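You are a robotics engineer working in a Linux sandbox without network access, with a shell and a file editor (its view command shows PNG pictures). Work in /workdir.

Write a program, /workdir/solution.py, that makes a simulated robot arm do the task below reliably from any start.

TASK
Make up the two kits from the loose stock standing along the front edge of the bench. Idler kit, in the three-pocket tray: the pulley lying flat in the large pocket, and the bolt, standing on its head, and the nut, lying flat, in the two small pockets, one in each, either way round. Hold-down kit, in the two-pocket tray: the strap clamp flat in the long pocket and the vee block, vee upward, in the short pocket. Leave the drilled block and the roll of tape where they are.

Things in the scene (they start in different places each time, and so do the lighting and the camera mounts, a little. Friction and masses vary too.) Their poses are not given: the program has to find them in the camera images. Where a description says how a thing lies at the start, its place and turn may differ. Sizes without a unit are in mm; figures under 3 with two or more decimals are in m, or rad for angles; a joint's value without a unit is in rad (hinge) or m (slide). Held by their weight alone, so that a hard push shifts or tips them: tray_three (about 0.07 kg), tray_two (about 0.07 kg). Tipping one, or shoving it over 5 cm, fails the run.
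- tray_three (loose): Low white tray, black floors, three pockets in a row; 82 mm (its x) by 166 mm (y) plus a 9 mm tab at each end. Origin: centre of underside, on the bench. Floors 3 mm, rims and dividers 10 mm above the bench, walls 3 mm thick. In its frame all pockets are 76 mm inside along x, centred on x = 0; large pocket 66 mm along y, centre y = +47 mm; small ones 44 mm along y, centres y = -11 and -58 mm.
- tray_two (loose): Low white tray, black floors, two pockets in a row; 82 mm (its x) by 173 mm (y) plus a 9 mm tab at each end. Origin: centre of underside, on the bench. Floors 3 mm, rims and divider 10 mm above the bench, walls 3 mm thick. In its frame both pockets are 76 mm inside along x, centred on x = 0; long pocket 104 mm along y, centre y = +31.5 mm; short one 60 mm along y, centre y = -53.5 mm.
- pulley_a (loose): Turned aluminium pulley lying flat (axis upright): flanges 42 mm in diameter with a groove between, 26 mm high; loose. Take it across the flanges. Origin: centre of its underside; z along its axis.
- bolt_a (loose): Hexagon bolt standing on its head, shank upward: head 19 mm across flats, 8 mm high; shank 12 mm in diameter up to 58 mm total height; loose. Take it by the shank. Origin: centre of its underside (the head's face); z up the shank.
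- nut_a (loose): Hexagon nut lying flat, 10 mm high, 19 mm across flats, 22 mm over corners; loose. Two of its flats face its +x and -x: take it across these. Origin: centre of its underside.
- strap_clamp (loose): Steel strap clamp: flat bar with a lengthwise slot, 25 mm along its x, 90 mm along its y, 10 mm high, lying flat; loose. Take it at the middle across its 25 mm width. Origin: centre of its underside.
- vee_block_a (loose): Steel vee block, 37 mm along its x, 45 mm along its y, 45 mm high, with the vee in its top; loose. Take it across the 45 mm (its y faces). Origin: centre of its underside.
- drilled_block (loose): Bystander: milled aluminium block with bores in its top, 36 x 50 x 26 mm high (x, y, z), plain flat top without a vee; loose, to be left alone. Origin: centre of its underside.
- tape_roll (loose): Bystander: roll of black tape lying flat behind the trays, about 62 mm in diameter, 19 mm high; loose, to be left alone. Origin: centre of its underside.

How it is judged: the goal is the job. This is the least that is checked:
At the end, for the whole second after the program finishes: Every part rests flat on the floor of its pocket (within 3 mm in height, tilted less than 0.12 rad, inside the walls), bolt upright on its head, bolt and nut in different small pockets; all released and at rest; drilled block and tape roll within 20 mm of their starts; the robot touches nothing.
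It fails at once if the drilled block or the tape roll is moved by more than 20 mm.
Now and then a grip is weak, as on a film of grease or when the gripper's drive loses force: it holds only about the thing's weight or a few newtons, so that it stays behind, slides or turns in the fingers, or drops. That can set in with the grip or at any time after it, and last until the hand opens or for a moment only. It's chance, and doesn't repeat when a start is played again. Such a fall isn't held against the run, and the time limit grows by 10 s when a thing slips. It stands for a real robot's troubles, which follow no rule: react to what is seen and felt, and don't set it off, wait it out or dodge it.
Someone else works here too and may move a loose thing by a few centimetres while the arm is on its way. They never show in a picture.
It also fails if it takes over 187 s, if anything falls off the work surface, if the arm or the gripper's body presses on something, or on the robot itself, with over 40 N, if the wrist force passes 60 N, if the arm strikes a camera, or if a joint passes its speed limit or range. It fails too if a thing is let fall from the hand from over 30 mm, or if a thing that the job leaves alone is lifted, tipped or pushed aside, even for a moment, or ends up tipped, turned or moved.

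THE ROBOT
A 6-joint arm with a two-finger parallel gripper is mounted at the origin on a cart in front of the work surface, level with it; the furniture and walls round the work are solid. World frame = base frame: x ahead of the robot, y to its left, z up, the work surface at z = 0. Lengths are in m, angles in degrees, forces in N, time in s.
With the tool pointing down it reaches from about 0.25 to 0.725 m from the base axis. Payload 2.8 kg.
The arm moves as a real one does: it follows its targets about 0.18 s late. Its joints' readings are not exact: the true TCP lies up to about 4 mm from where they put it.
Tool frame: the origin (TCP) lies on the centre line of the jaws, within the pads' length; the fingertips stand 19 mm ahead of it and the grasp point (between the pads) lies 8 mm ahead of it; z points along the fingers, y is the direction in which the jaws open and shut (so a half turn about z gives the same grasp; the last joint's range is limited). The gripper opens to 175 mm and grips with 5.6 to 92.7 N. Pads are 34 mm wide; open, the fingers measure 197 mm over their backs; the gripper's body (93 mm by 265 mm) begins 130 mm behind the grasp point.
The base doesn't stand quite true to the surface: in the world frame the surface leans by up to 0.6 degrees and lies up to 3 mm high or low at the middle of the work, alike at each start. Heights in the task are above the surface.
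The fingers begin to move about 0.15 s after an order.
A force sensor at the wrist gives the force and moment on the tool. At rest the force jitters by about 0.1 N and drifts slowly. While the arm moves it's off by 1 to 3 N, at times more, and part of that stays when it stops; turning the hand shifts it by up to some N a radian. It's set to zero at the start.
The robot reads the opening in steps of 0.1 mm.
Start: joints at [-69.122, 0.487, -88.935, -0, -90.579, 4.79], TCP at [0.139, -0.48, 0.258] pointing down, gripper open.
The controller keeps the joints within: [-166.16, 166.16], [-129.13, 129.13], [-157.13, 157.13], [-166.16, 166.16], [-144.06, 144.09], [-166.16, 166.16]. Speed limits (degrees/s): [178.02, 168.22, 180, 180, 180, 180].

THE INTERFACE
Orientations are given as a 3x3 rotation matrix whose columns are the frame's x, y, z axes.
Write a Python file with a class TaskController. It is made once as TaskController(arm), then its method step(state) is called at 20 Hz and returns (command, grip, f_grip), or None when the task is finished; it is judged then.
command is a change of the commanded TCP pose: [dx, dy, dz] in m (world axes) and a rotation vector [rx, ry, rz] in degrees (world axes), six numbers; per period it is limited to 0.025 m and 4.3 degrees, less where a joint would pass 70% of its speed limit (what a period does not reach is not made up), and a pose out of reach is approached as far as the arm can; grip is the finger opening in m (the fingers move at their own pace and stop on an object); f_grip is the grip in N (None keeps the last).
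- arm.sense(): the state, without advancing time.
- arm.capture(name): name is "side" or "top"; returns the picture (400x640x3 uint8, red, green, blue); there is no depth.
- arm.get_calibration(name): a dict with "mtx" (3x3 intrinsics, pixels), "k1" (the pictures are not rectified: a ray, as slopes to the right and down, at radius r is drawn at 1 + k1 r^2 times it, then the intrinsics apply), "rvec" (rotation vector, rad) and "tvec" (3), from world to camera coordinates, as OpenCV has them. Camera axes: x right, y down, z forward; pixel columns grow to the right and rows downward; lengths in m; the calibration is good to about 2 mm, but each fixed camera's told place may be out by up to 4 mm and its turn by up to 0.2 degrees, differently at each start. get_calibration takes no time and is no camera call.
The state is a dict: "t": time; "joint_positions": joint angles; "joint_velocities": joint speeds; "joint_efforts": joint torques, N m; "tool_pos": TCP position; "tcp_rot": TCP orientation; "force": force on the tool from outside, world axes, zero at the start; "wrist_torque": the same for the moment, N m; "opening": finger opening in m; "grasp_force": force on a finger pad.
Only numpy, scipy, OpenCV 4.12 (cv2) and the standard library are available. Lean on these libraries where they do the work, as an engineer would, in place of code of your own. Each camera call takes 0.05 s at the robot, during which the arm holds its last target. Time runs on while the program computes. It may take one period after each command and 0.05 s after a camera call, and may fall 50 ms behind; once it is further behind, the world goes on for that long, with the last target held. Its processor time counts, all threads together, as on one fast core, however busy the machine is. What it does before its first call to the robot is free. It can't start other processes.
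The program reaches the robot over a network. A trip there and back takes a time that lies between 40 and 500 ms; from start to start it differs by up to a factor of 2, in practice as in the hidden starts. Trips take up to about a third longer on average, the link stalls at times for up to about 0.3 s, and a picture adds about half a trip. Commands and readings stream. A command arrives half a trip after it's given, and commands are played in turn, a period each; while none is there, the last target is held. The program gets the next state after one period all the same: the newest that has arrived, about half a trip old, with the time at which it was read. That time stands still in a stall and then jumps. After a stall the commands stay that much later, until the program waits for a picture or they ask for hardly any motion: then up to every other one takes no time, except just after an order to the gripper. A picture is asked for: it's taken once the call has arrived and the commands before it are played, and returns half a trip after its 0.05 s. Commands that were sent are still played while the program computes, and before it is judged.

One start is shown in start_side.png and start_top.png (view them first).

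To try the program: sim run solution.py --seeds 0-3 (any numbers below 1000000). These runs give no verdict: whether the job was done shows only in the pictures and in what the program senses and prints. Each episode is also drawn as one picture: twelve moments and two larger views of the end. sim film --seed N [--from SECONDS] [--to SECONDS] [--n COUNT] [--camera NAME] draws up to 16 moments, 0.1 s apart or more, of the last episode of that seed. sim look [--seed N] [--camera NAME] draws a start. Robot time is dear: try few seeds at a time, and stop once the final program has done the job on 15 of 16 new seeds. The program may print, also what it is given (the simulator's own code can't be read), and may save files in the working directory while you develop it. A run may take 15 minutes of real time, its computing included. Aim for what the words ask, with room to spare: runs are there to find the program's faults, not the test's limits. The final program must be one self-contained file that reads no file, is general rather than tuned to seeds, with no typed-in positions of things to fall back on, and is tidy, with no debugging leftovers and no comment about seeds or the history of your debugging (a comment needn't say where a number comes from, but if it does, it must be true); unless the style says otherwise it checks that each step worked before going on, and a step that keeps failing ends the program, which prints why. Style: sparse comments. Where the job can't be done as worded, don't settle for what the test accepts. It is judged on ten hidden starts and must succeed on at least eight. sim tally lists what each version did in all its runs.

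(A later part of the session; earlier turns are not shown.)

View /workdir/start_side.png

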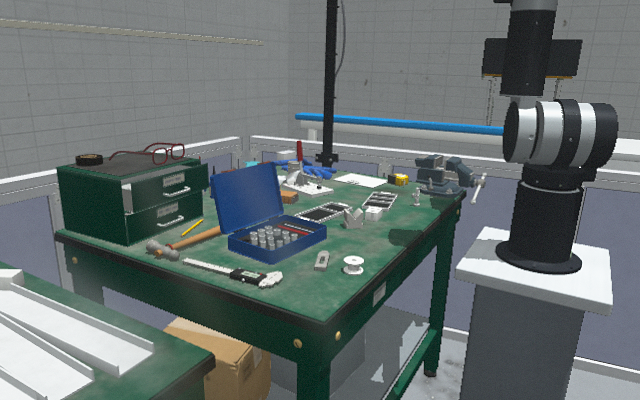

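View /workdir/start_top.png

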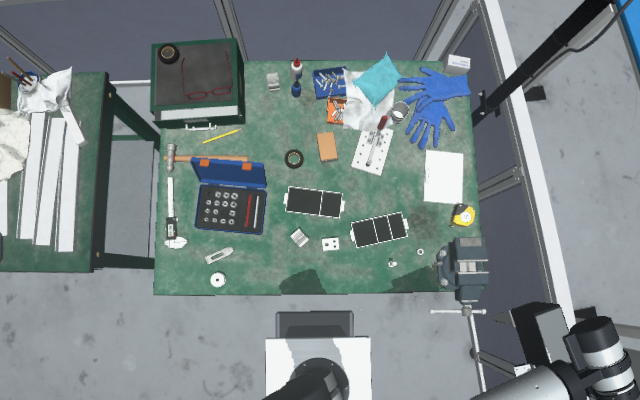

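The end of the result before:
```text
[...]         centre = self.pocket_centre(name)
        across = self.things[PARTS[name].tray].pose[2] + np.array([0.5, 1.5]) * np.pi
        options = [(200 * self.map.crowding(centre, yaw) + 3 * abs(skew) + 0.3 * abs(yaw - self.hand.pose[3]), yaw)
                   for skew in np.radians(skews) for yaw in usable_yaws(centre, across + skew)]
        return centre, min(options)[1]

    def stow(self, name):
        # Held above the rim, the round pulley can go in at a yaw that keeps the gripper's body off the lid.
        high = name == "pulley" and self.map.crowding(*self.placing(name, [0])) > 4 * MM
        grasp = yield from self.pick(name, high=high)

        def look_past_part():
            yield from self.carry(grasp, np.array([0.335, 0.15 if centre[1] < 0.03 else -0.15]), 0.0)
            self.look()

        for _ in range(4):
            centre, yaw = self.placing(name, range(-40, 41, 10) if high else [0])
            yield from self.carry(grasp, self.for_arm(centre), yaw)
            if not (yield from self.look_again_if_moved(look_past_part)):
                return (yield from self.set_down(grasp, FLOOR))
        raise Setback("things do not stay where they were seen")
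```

```bash
cd /workdir && sed -n 376,448p control.py
```

View /workdir/pics/film_106_201.png

View /workdir/pics/film_104_203.png

```text
        tries = dict.fromkeys(PARTS, 0)
        rehearsals = 0
        while todo := [name for name in PARTS if not self.is_home(name)]:
            name = todo[0]
            rehearse = name == "pulley" and rehearsals < 3 and self.offset.sd(self.things[name].pose) > 3 * MM
            rehearsals += rehearse
            tries[name] += not rehearse
            if tries[name] > self.TRIES:
                raise GiveUp(f"the {name} is not in its pocket after {self.TRIES} tries")
            try:
                if self.things[name].shape is FALLEN_BOLT:
                    yield from self.stand_bolt_up()
                elif rehearse:
                    yield from self.rehearse(name)
                else:
                    yield from self.stow(name)
            except Setback as reason:
                self.say(f"{name}: {reason}")
                yield from self.back_off(name)
            yield from self.survey()
            if self.is_home(name):
                clearance = max(self.clearances(name).values())
                self.say(f"the {name} is in its pocket, {clearance / MM:.1f} mm clear of the walls")

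    # ---- seeing

    def look(self):
        self.side_before = self.side_view()
        view = TopView(self.top, self.arm.capture("top"), self.clutter, self.things)
        self.things.update(view.things)
        self.unseen = {*TRAYS, *PARTS} - set(view.things)
        if self.clutter is None:
            clutter = view.clutter(self.things)
            self.map = BenchMap(self.top, clutter, view.lid(), view.bench)
            if not self.unseen:
                self.clutter = clutter
        self.map.draw(self.things)

    def survey(self):
        """Takes the arm out of the top camera's way and finds the trays and parts."""
        unseen = {*TRAYS, *PARTS}
        for park in np.array(PARKS):
            yield from self.travel(park, np.arctan2(park[1], park[0]), PARKED)
            yield from self.hand.wait(0.1)
            self.look()
            unseen &= self.unseen
            if not unseen:
                return self.learn_offset()
        raise GiveUp(f"cannot find {', '.join(sorted(unseen))}")

    def learn_offset(self):
        """Refines the camera-to-arm offset from where the part last put down turns out to be.

        The jaws centred it across the pads; along them it kept its distance from the TCP.
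        """
        if self.last_move:
            grasp, xy, yaw = self.last_move
            carried = np.outer(turn(yaw)[:, 0], turn(grasp.yaw)[:, 0])
            measured = self.things[grasp.name].pose[:2] - xy - carried @ (grasp.seen.pose[:2] - grasp.xy)
            self.offset.update(self.offset.basis(xy) - carried @ self.offset.basis(grasp.xy), measured, 0.9 * MM)
        self.last_move = None

    def held_part(self, lift):
        """Where the top camera would see the held part, were its underside at a given height."""
        grasp, pose = self.grasp, self.hand.pose
        xy = pose[:2] + self.offset.at(pose)
        return replace(grasp.seen, pose=np.r_[xy, grasp.seen.pose[2] + pose[3] - grasp.yaw], lift=lift)

    def side_view(self):
        """A side picture, and its pixels that show the hand or what it holds, there or where it stood."""
        hidden = self.side.outline_mask(self.hand.outline())
        if self.hand.held_width is not None:
            for seen in (self.grasp.seen, self.held_part(self.hand.pose[2] - TIP - self.grasp.tip_height)):
```

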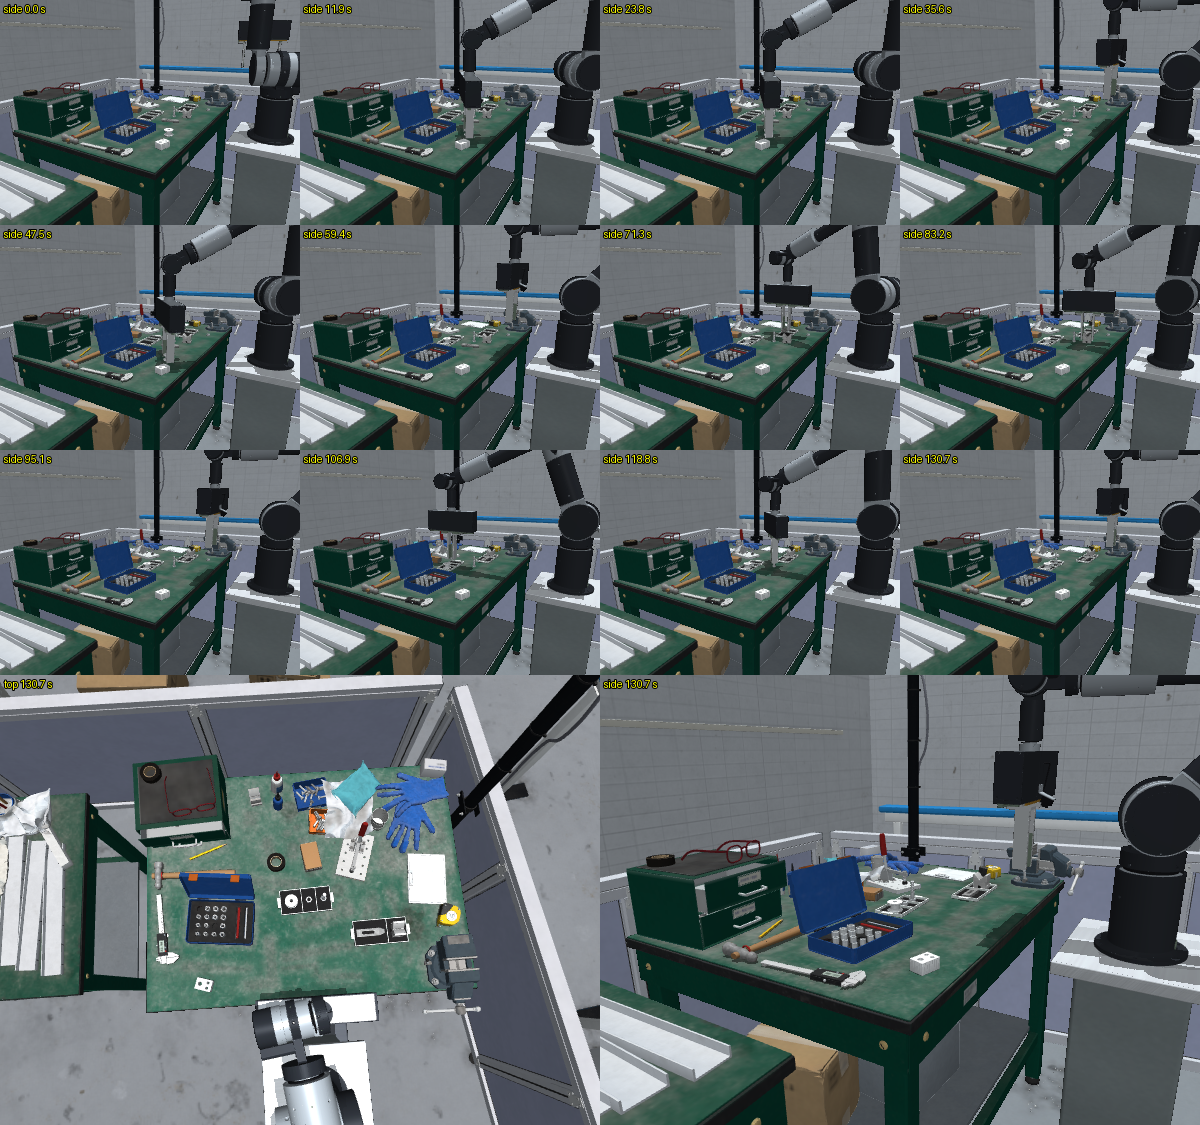

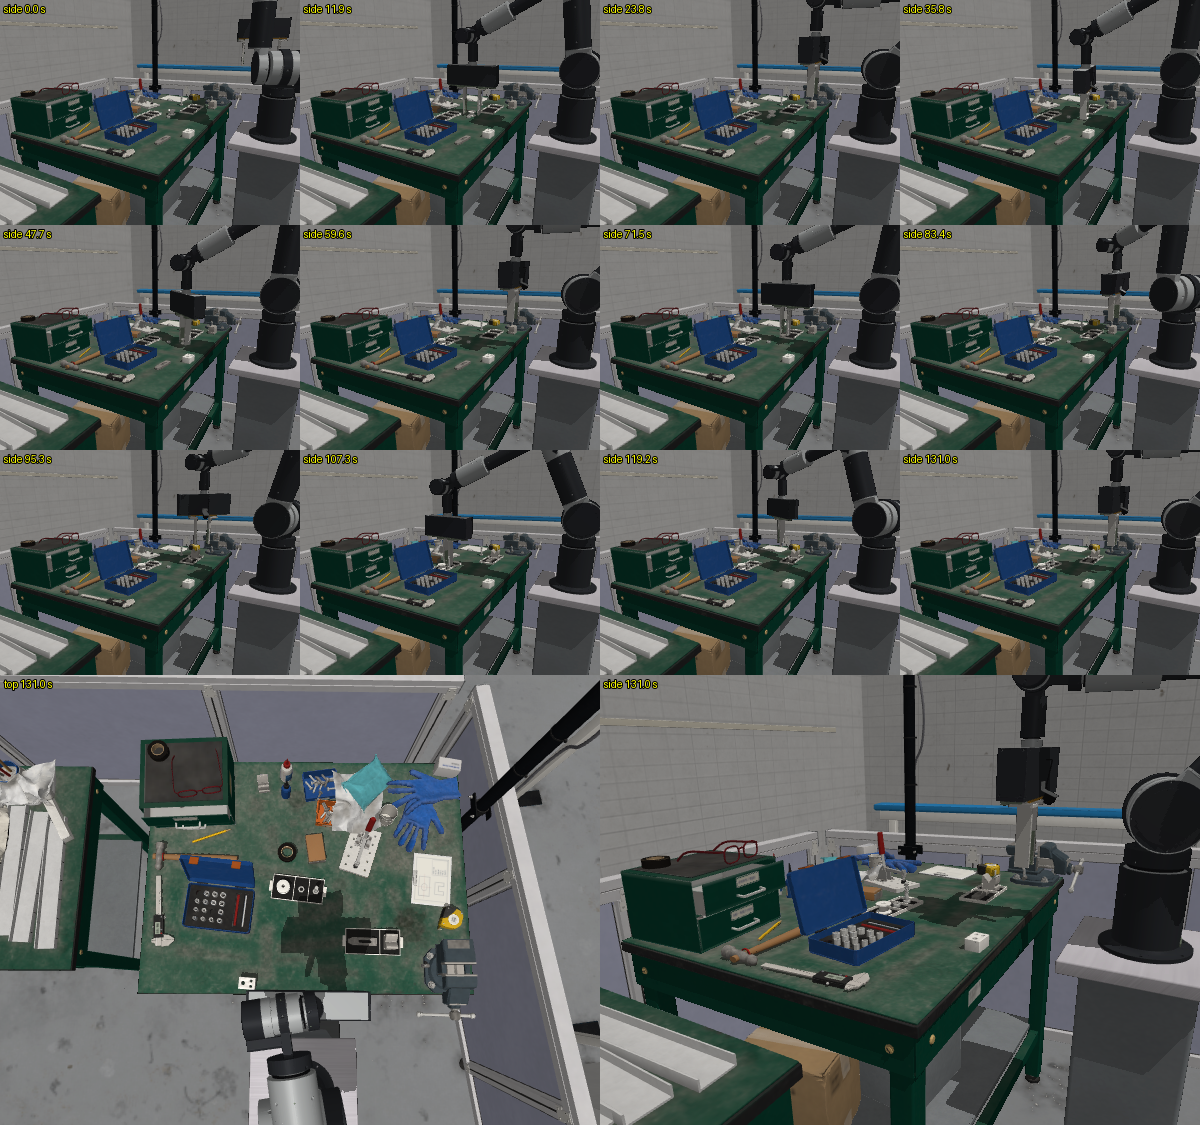

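```bash
cd /workdir && (for i in 204 205 206 207; do sim run solution.py --seeds $i-$i > o$i 2>&1 & done; wait); cat o204 o205 o206 o207
```

```text
seed 204: ran (116.72 s, 2.23 s of it while the program computed)
  peaks (forces smoothed over 0.04 s; joint_speed as a share of its limit): {'wrist_N': 15.03, 'joint_speed': 0.48}
  printed:
      41.4 s  the pulley is in its pocket, 11.1 mm clear of the walls
      58.6 s  the clamp is in its pocket, 6.8 mm clear of the walls
      64.6 s  vee: it slipped out of the fingers
      82.5 s  the vee is in its pocket, 8.7 mm clear of the walls
      98.2 s  the nut is in its pocket, 9.7 mm clear of the walls
     113.8 s  the bolt is in its pocket, 12.2 mm clear of the walls
     113.8 s  both kits are made up
seed 204 drawn, picture: /workdir/pics/film_110_204.png
1 run
seed 205: ran (116.55 s, 2.14 s of it while the program computed)
  peaks (forces smoothed over 0.04 s; joint_speed as a share of its limit): {'wrist_N': 15.46, 'joint_speed': 0.49}; upsets: ['pulley_a was moved 21 mm at 3.8 s']
  printed:
       4.2 s  looking again for pulley
      43.9 s  the pulley is in its pocket, 11.2 mm clear of the walls
      63.0 s  the clamp is in its pocket, 5.7 mm clear of the walls
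      80.8 s  the vee is in its pocket, 9.1 mm clear of the walls
      96.6 s  the nut is in its pocket, 11.1 mm clear of the walls
     113.8 s  the bolt is in its pocket, 10.3 mm clear of the walls
     113.8 s  both kits are made up
seed 205 drawn, picture: /workdir/pics/film_107_205.png
1 run
seed 206: ran (132.98 s, 2.82 s of it while the program computed)
  peaks (forces smoothed over 0.04 s; joint_speed as a share of its limit): {'wrist_N': 15.81, 'joint_speed': 0.5}; upsets: ['pulley_a was moved 22 mm at 4.8 s']
  printed:
       5.0 s  looking again for pulley
      51.8 s  the pulley is in its pocket, 10.9 mm clear of the walls
      72.3 s  the clamp is in its pocket, 6.3 mm clear of the walls
      79.3 s  vee: it slipped out of the fingers
      98.6 s  the vee is in its pocket, 10.5 mm clear of the walls
     114.3 s  the nut is in its pocket, 10.3 mm clear of the walls
     130.0 s  the bolt is in its pocket, 11.4 mm clear of the walls
     130.0 s  both kits are made up
seed 206 drawn, picture: /workdir/pics/film_109_206.png
1 run
seed 207: ran (118.91 s, 2.29 s of it while the program computed)
  peaks (forces smoothed over 0.04 s; joint_speed as a share of its limit): {'wrist_N': 14.79, 'joint_speed': 0.48}; upsets: ['pulley_a was moved 16 mm at 2.8 s']
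  printed:
       4.1 s  looking again for pulley
      16.1 s  pulley: the grip is weak
      50.6 s  the pulley is in its pocket, 11.6 mm clear of the walls
      67.6 s  the clamp is in its pocket, 6.2 mm clear of the walls
      82.0 s  the vee is in its pocket, 11.2 mm clear of the walls
      99.9 s  the nut is in its pocket, 10.1 mm clear of the walls
     116.3 s  the bolt is in its pocket, 12.2 mm clear of the walls
     116.3 s  both kits are made up
seed 207 drawn, picture: /workdir/pics/film_108_207.png
1 run
```

```bash
cd /workdir && (for i in 208 209 210 211; do sim run solution.py --seeds $i-$i > o$i 2>&1 & done; wait); cat o208 o209 o210 o211
```

```text
seed 208: ran (110.53 s, 1.65 s of it while the program computed)
  peaks (forces smoothed over 0.04 s; joint_speed as a share of its limit): {'wrist_N': 15.52, 'joint_speed': 0.48}
  printed:
      40.5 s  the pulley is in its pocket, 11.9 mm clear of the walls
      57.7 s  the clamp is in its pocket, 6.6 mm clear of the walls
      74.6 s  the vee is in its pocket, 10.6 mm clear of the walls
      90.2 s  the nut is in its pocket, 10.6 mm clear of the walls
     107.8 s  the bolt is in its pocket, 11.9 mm clear of the walls
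     107.8 s  both kits are made up
seed 208 drawn, picture: /workdir/pics/film_113_208.png
1 run
seed 209: ran (126.47 s, 2.23 s of it while the program computed)
  peaks (forces smoothed over 0.04 s; joint_speed as a share of its limit): {'wrist_N': 15.32, 'joint_speed': 0.48}
  printed:
       4.2 s  looking again for pulley
      29.1 s  looking again for pulley
      48.0 s  the pulley is in its pocket, 12.2 mm clear of the walls
      50.1 s  looking again for clamp
      71.1 s  the clamp is in its pocket, 4.5 mm clear of the walls
      86.0 s  the vee is in its pocket, 10.3 mm clear of the walls
     106.8 s  the nut is in its pocket, 10.5 mm clear of the walls
     123.7 s  the bolt is in its pocket, 10.9 mm clear of the walls
     123.7 s  both kits are made up
seed 209 drawn, picture: /workdir/pics/film_114_209.png
1 run
seed 210: ran (153.83 s, 2.23 s of it while the program computed)
  peaks (forces smoothed over 0.04 s; joint_speed as a share of its limit): {'wrist_N': 16.37, 'joint_speed': 0.49}; upsets: ['pulley_a was moved 23 mm at 4.1 s']
  printed:
       4.3 s  looking again for pulley
      22.4 s  pulley: it slipped out of the fingers
      66.6 s  the pulley is in its pocket, 10.2 mm clear of the walls
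      76.3 s  clamp: it slipped out of the fingers
      97.3 s  the clamp is in its pocket, 6.6 mm clear of the walls
     115.4 s  the vee is in its pocket, 10.6 mm clear of the walls
     132.5 s  the nut is in its pocket, 10.3 mm clear of the walls
     150.6 s  the bolt is in its pocket, 10.7 mm clear of the walls
     150.6 s  both kits are made up
seed 210 drawn, picture: /workdir/pics/film_112_210.png
1 run
seed 211: ran (134.41 s, 2.08 s of it while the program computed)
  peaks (forces smoothed over 0.04 s; joint_speed as a share of its limit): {'wrist_N': 16.16, 'joint_speed': 0.49}; upsets: ['pulley_a was moved 22 mm at 3.6 s']
  printed:
       4.0 s  looking again for pulley, block
      35.5 s  pulley: the grip is weak
      54.6 s  the pulley is in its pocket, 11.0 mm clear of the walls
      64.2 s  clamp: it slipped out of the fingers
      82.4 s  the clamp is in its pocket, 6.8 mm clear of the walls
     100.4 s  the vee is in its pocket, 9.7 mm clear of the walls
     115.5 s  the nut is in its pocket, 10.5 mm clear of the walls
     131.7 s  the bolt is in its pocket, 11.0 mm clear of the walls
     131.7 s  both kits are made up
seed 211 drawn, picture: /workdir/pics/film_111_211.png
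1 run
```

```bash
cd /workdir && (for i in 212 213 214 215; do sim run solution.py --seeds $i-$i > o$i 2>&1 & done; wait); cat o212 o213 o214 o215
```

```text
seed 212: ran (113.88 s, 1.97 s of it while the program computed)
  peaks (forces smoothed over 0.04 s; joint_speed as a share of its limit): {'wrist_N': 14.88, 'joint_speed': 0.49}
  printed:
       3.9 s  looking again for pulley
      27.5 s  looking again for pulley
      47.0 s  the pulley is in its pocket, 12.0 mm clear of the walls
      61.3 s  the clamp is in its pocket, 6.0 mm clear of the walls
      78.4 s  the vee is in its pocket, 10.4 mm clear of the walls
      95.8 s  the nut is in its pocket, 11.0 mm clear of the walls
     111.3 s  the bolt is in its pocket, 10.8 mm clear of the walls
     111.3 s  both kits are made up
seed 212 drawn, picture: /workdir/pics/film_115_212.png
1 run
seed 213: ran (123.2 s, 1.79 s of it while the program computed)
  peaks (forces smoothed over 0.04 s; joint_speed as a share of its limit): {'wrist_N': 14.79, 'joint_speed': 0.49}
  printed:
      47.4 s  the pulley is in its pocket, 11.6 mm clear of the walls
      65.8 s  the clamp is in its pocket, 6.6 mm clear of the walls
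      83.6 s  the vee is in its pocket, 11.0 mm clear of the walls
     102.0 s  the nut is in its pocket, 10.5 mm clear of the walls
     120.1 s  the bolt is in its pocket, 12.1 mm clear of the walls
     120.1 s  both kits are made up
seed 213 drawn, picture: /workdir/pics/film_118_213.png
1 run
seed 214: ran (112.8 s, 2.0 s of it while the program computed)
  peaks (forces smoothed over 0.04 s; joint_speed as a share of its limit): {'wrist_N': 14.77, 'joint_speed': 0.49}; upsets: ['pulley_a was moved 24 mm at 3.9 s']
  printed:
       4.4 s  looking again for pulley
      47.3 s  the pulley is in its pocket, 10.3 mm clear of the walls
      65.0 s  the clamp is in its pocket, 5.8 mm clear of the walls
      80.3 s  the vee is in its pocket, 10.6 mm clear of the walls
      95.5 s  the nut is in its pocket, 9.6 mm clear of the walls
     110.2 s  the bolt is in its pocket, 11.5 mm clear of the walls
     110.2 s  both kits are made up
seed 214 drawn, picture: /workdir/pics/film_116_214.png
1 run
seed 215: ran (127.8 s, 2.28 s of it while the program computed)
  peaks (forces smoothed over 0.04 s; joint_speed as a share of its limit): {'wrist_N': 16.43, 'joint_speed': 0.5}; upsets: ['pulley_a was moved 25 mm at 4.7 s']
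  printed:
       5.5 s  looking again for pulley
      53.6 s  the pulley is in its pocket, 11.3 mm clear of the walls
      72.8 s  the clamp is in its pocket, 6.7 mm clear of the walls
      89.2 s  the vee is in its pocket, 10.2 mm clear of the walls
     106.2 s  the nut is in its pocket, 10.7 mm clear of the walls
     124.7 s  the bolt is in its pocket, 11.5 mm clear of the walls
     124.7 s  both kits are made up
seed 215 drawn, picture: /workdir/pics/film_117_215.png
1 run
```

```bash
cd /workdir && sim film --seed 210 --from 153 --n 1 --camera top; sim look --seed 210 --camera top; sim tally | tail -8; cat > mont.py <<'E'
import cv2,glob,numpy as np
for part,(a,b) in enumerate(((200,208),(208,216))):
    tiles=[]
    for s in range(a,b):
        im=cv2.imread(sorted(glob.glob(f'pics/film_*_{s}.png'))[-1])
        t=cv2.resize(im[675+150:675+330,175:455],None,fx=2.5,fy=2.5,interpolation=cv2.INTER_CUBIC)
        cv2.putText(t,str(s),(5,25),0,0.9,(0,255,255),2); tiles.append(t)
    cv2.imwrite(f'pics/end{part}.png',np.vstack([np.hstack(tiles[i:i+2]) for i in range(0,8,2)]))
E
ls pics/film_*_2[01]?.png
```

```text
picture: /workdir/pics/part_4_210.png
picture: /workdir/pics/look_4.png
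version 10, t2.py: 1 runs, on seeds 6; peak wrist force 22 N, highest fall 6 mm, largest shift of a thing to be left alone 0 mm
version 11, t1.py: 1 runs, on seeds 5; peak wrist force 16 N, highest fall 7 mm, largest shift of a thing to be left alone 0 mm
version 12, dev.py: 4 runs, on seeds 6-7,20-21; peak wrist force 17 N, highest fall 0 mm, largest shift of a thing to be left alone 0 mm
version 13, probe.py: 60 runs, on seeds 100-159; peak wrist force 0 N, highest fall 0 mm, largest shift of a thing to be left alone 0 mm
version 14, dev.py: 3 runs, on seeds 6,20,22; peak wrist force 23 N, highest fall 0 mm, largest shift of a thing to be left alone 0 mm
version 15, t1.py: 1 runs, on seeds 23; peak wrist force 25 N, highest fall 4 mm, largest shift of a thing to be left alone 0 mm
version 16, dev.py: 1 runs, on seeds 23; peak wrist force 16 N, highest fall 0 mm, largest shift of a thing to be left alone 0 mm
version 17, solution.py as it stands: 16 runs, on seeds 200-215; peak wrist force 17 N, highest fall 16 mm, largest shift of a thing to be left alone 0 mm
pics/film_103_200.png
pics/film_104_203.png
pics/film_105_202.png
pics/film_106_201.png
pics/film_107_205.png
pics/film_108_207.png
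pics/film_109_206.png
pics/film_110_204.png
pics/film_111_211.png
pics/film_112_210.png
pics/film_113_208.png
pics/film_114_209.png
pics/film_115_212.png
pics/film_116_214.png
pics/film_117_215.png
pics/film_118_213.png
```

```bash
cd /workdir && python3 mont.py; sim tally | head -12; grep -n "#" solution.py; grep -n "open(\|pickle\|seed" solution.py; head -20 solution.py
```

View /workdir/pics/end0.png

View /workdir/pics/end1.png

```text
versions 1-5: 27 runs
version 6, t2.py: 1 runs, on seeds 6; peak wrist force 61 N, highest fall 0 mm, largest shift of a thing to be left alone 0 mm
version 7, t1.py: 1 runs, on seeds 5; peak wrist force 62 N, highest fall 0 mm, largest shift of a thing to be left alone 0 mm
version 8, t1.py: 1 runs, on seeds 5; peak wrist force 15 N, highest fall 7 mm, largest shift of a thing to be left alone 0 mm
version 9, t2.py: 1 runs, on seeds 6; peak wrist force 35 N, highest fall 20 mm, largest shift of a thing to be left alone 0 mm
version 10, t2.py: 1 runs, on seeds 6; peak wrist force 22 N, highest fall 6 mm, largest shift of a thing to be left alone 0 mm
version 11, t1.py: 1 runs, on seeds 5; peak wrist force 16 N, highest fall 7 mm, largest shift of a thing to be left alone 0 mm
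version 12, dev.py: 4 runs, on seeds 6-7,20-21; peak wrist force 17 N, highest fall 0 mm, largest shift of a thing to be left alone 0 mm
version 13, probe.py: 60 runs, on seeds 100-159; peak wrist force 0 N, highest fall 0 mm, largest shift of a thing to be left alone 0 mm
version 14, dev.py: 3 runs, on seeds 6,20,22; peak wrist force 23 N, highest fall 0 mm, largest shift of a thing to be left alone 0 mm
version 15, t1.py: 1 runs, on seeds 23; peak wrist force 25 N, highest fall 4 mm, largest shift of a thing to be left alone 0 mm
version 16, dev.py: 1 runs, on seeds 23; peak wrist force 16 N, highest fall 0 mm, largest shift of a thing to be left alone 0 mm
15:# ---------------------------------------------------------------- geometry
103:# ---------------------------------------------------------------- vision
261:        # The bolt is searched for afresh, since the head of a toppled one could pass for a standing bolt.
402:# ---------------------------------------------------------------- planning
430:# The grips are light, so that a part slides in the fingers before it can press hard on anything.
566:# ---------------------------------------------------------------- motion
660:        give = np.linalg.norm(self.pose[:2]) / 5600  # m per N
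724:# ---------------------------------------------------------------- the job
799:    # ---- seeing
890:    # ---- moving about
943:    # ---- picking and placing
1104:        # Held above the rim, the round pulley can go in at a yaw that keeps the gripper's body off the lid.
"""Makes up the idler kit and the hold-down kit from the loose stock on the bench."""
from dataclasses import dataclass, replace
from functools import partial

import cv2
import numpy as np
from scipy import ndimage
from scipy.optimize import linear_sum_assignment, minimize
from scipy.spatial.transform import Rotation

cv2.setNumThreads(1)
MM = 1e-3


# ---------------------------------------------------------------- geometry

def turn(angle):
    c, s = np.cos(angle), np.sin(angle)
    return np.array([[c, -s], [s, c]])
```

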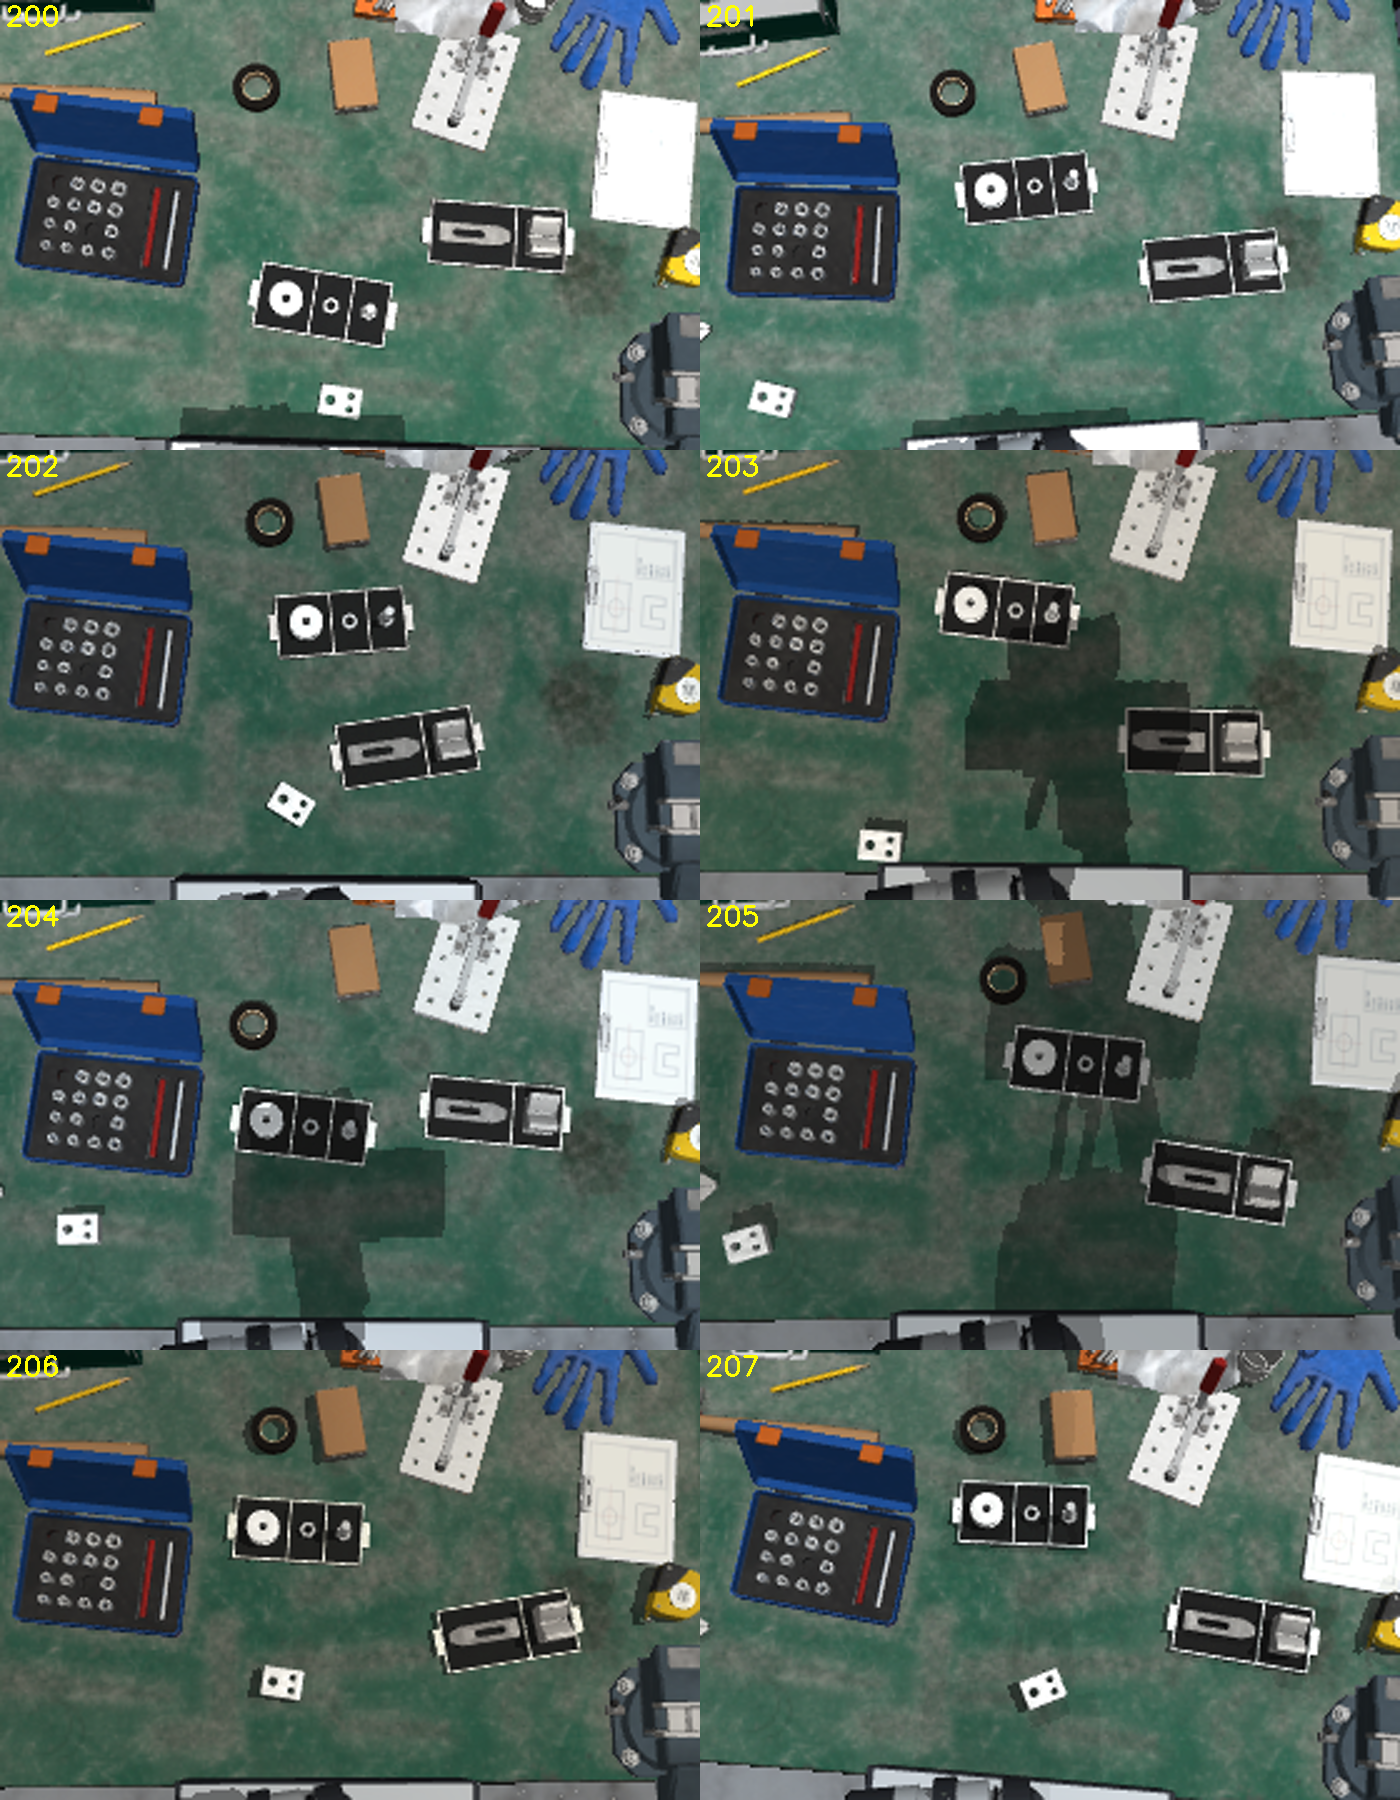

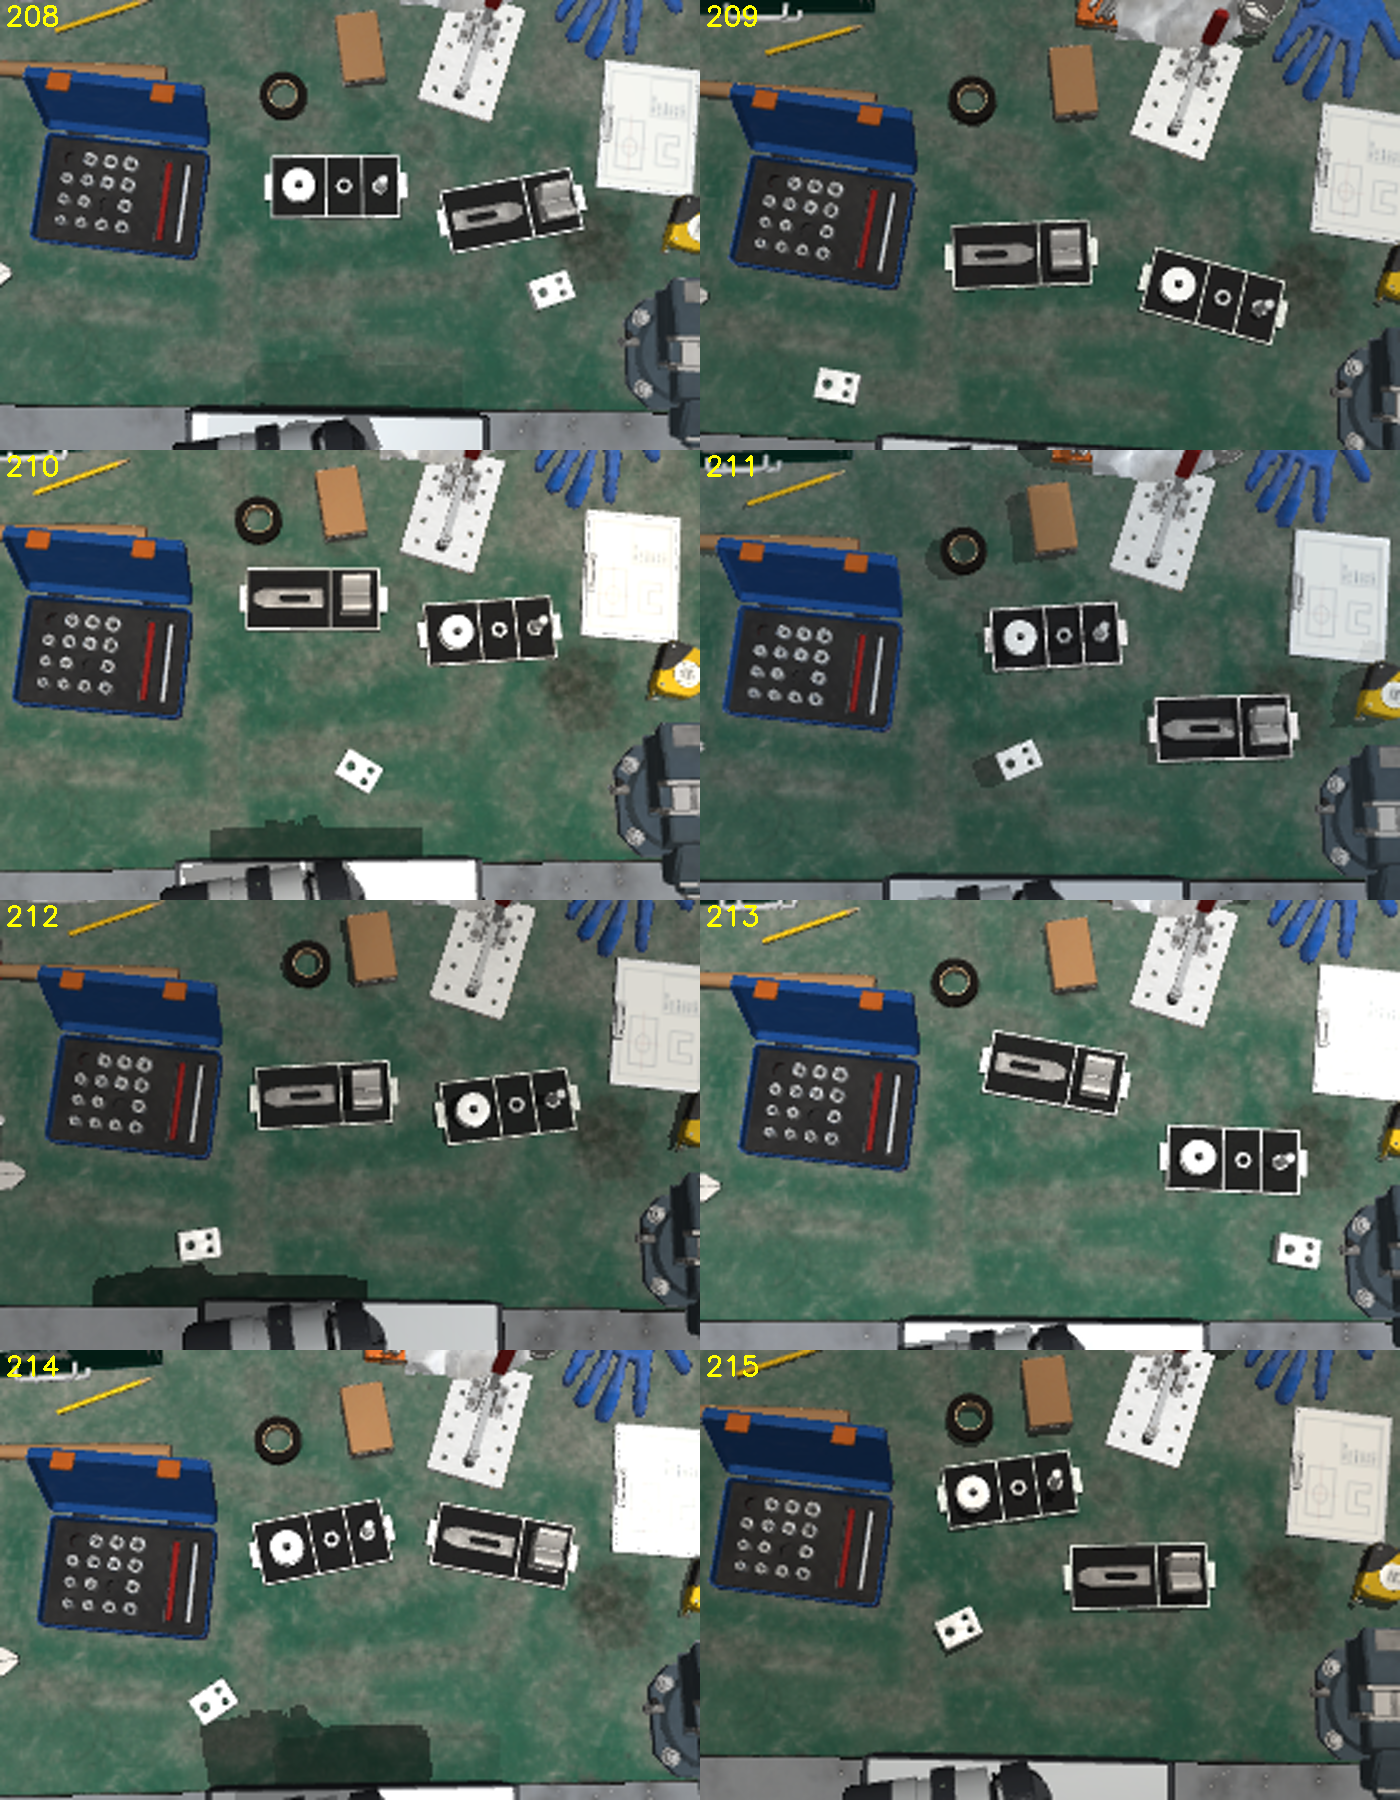

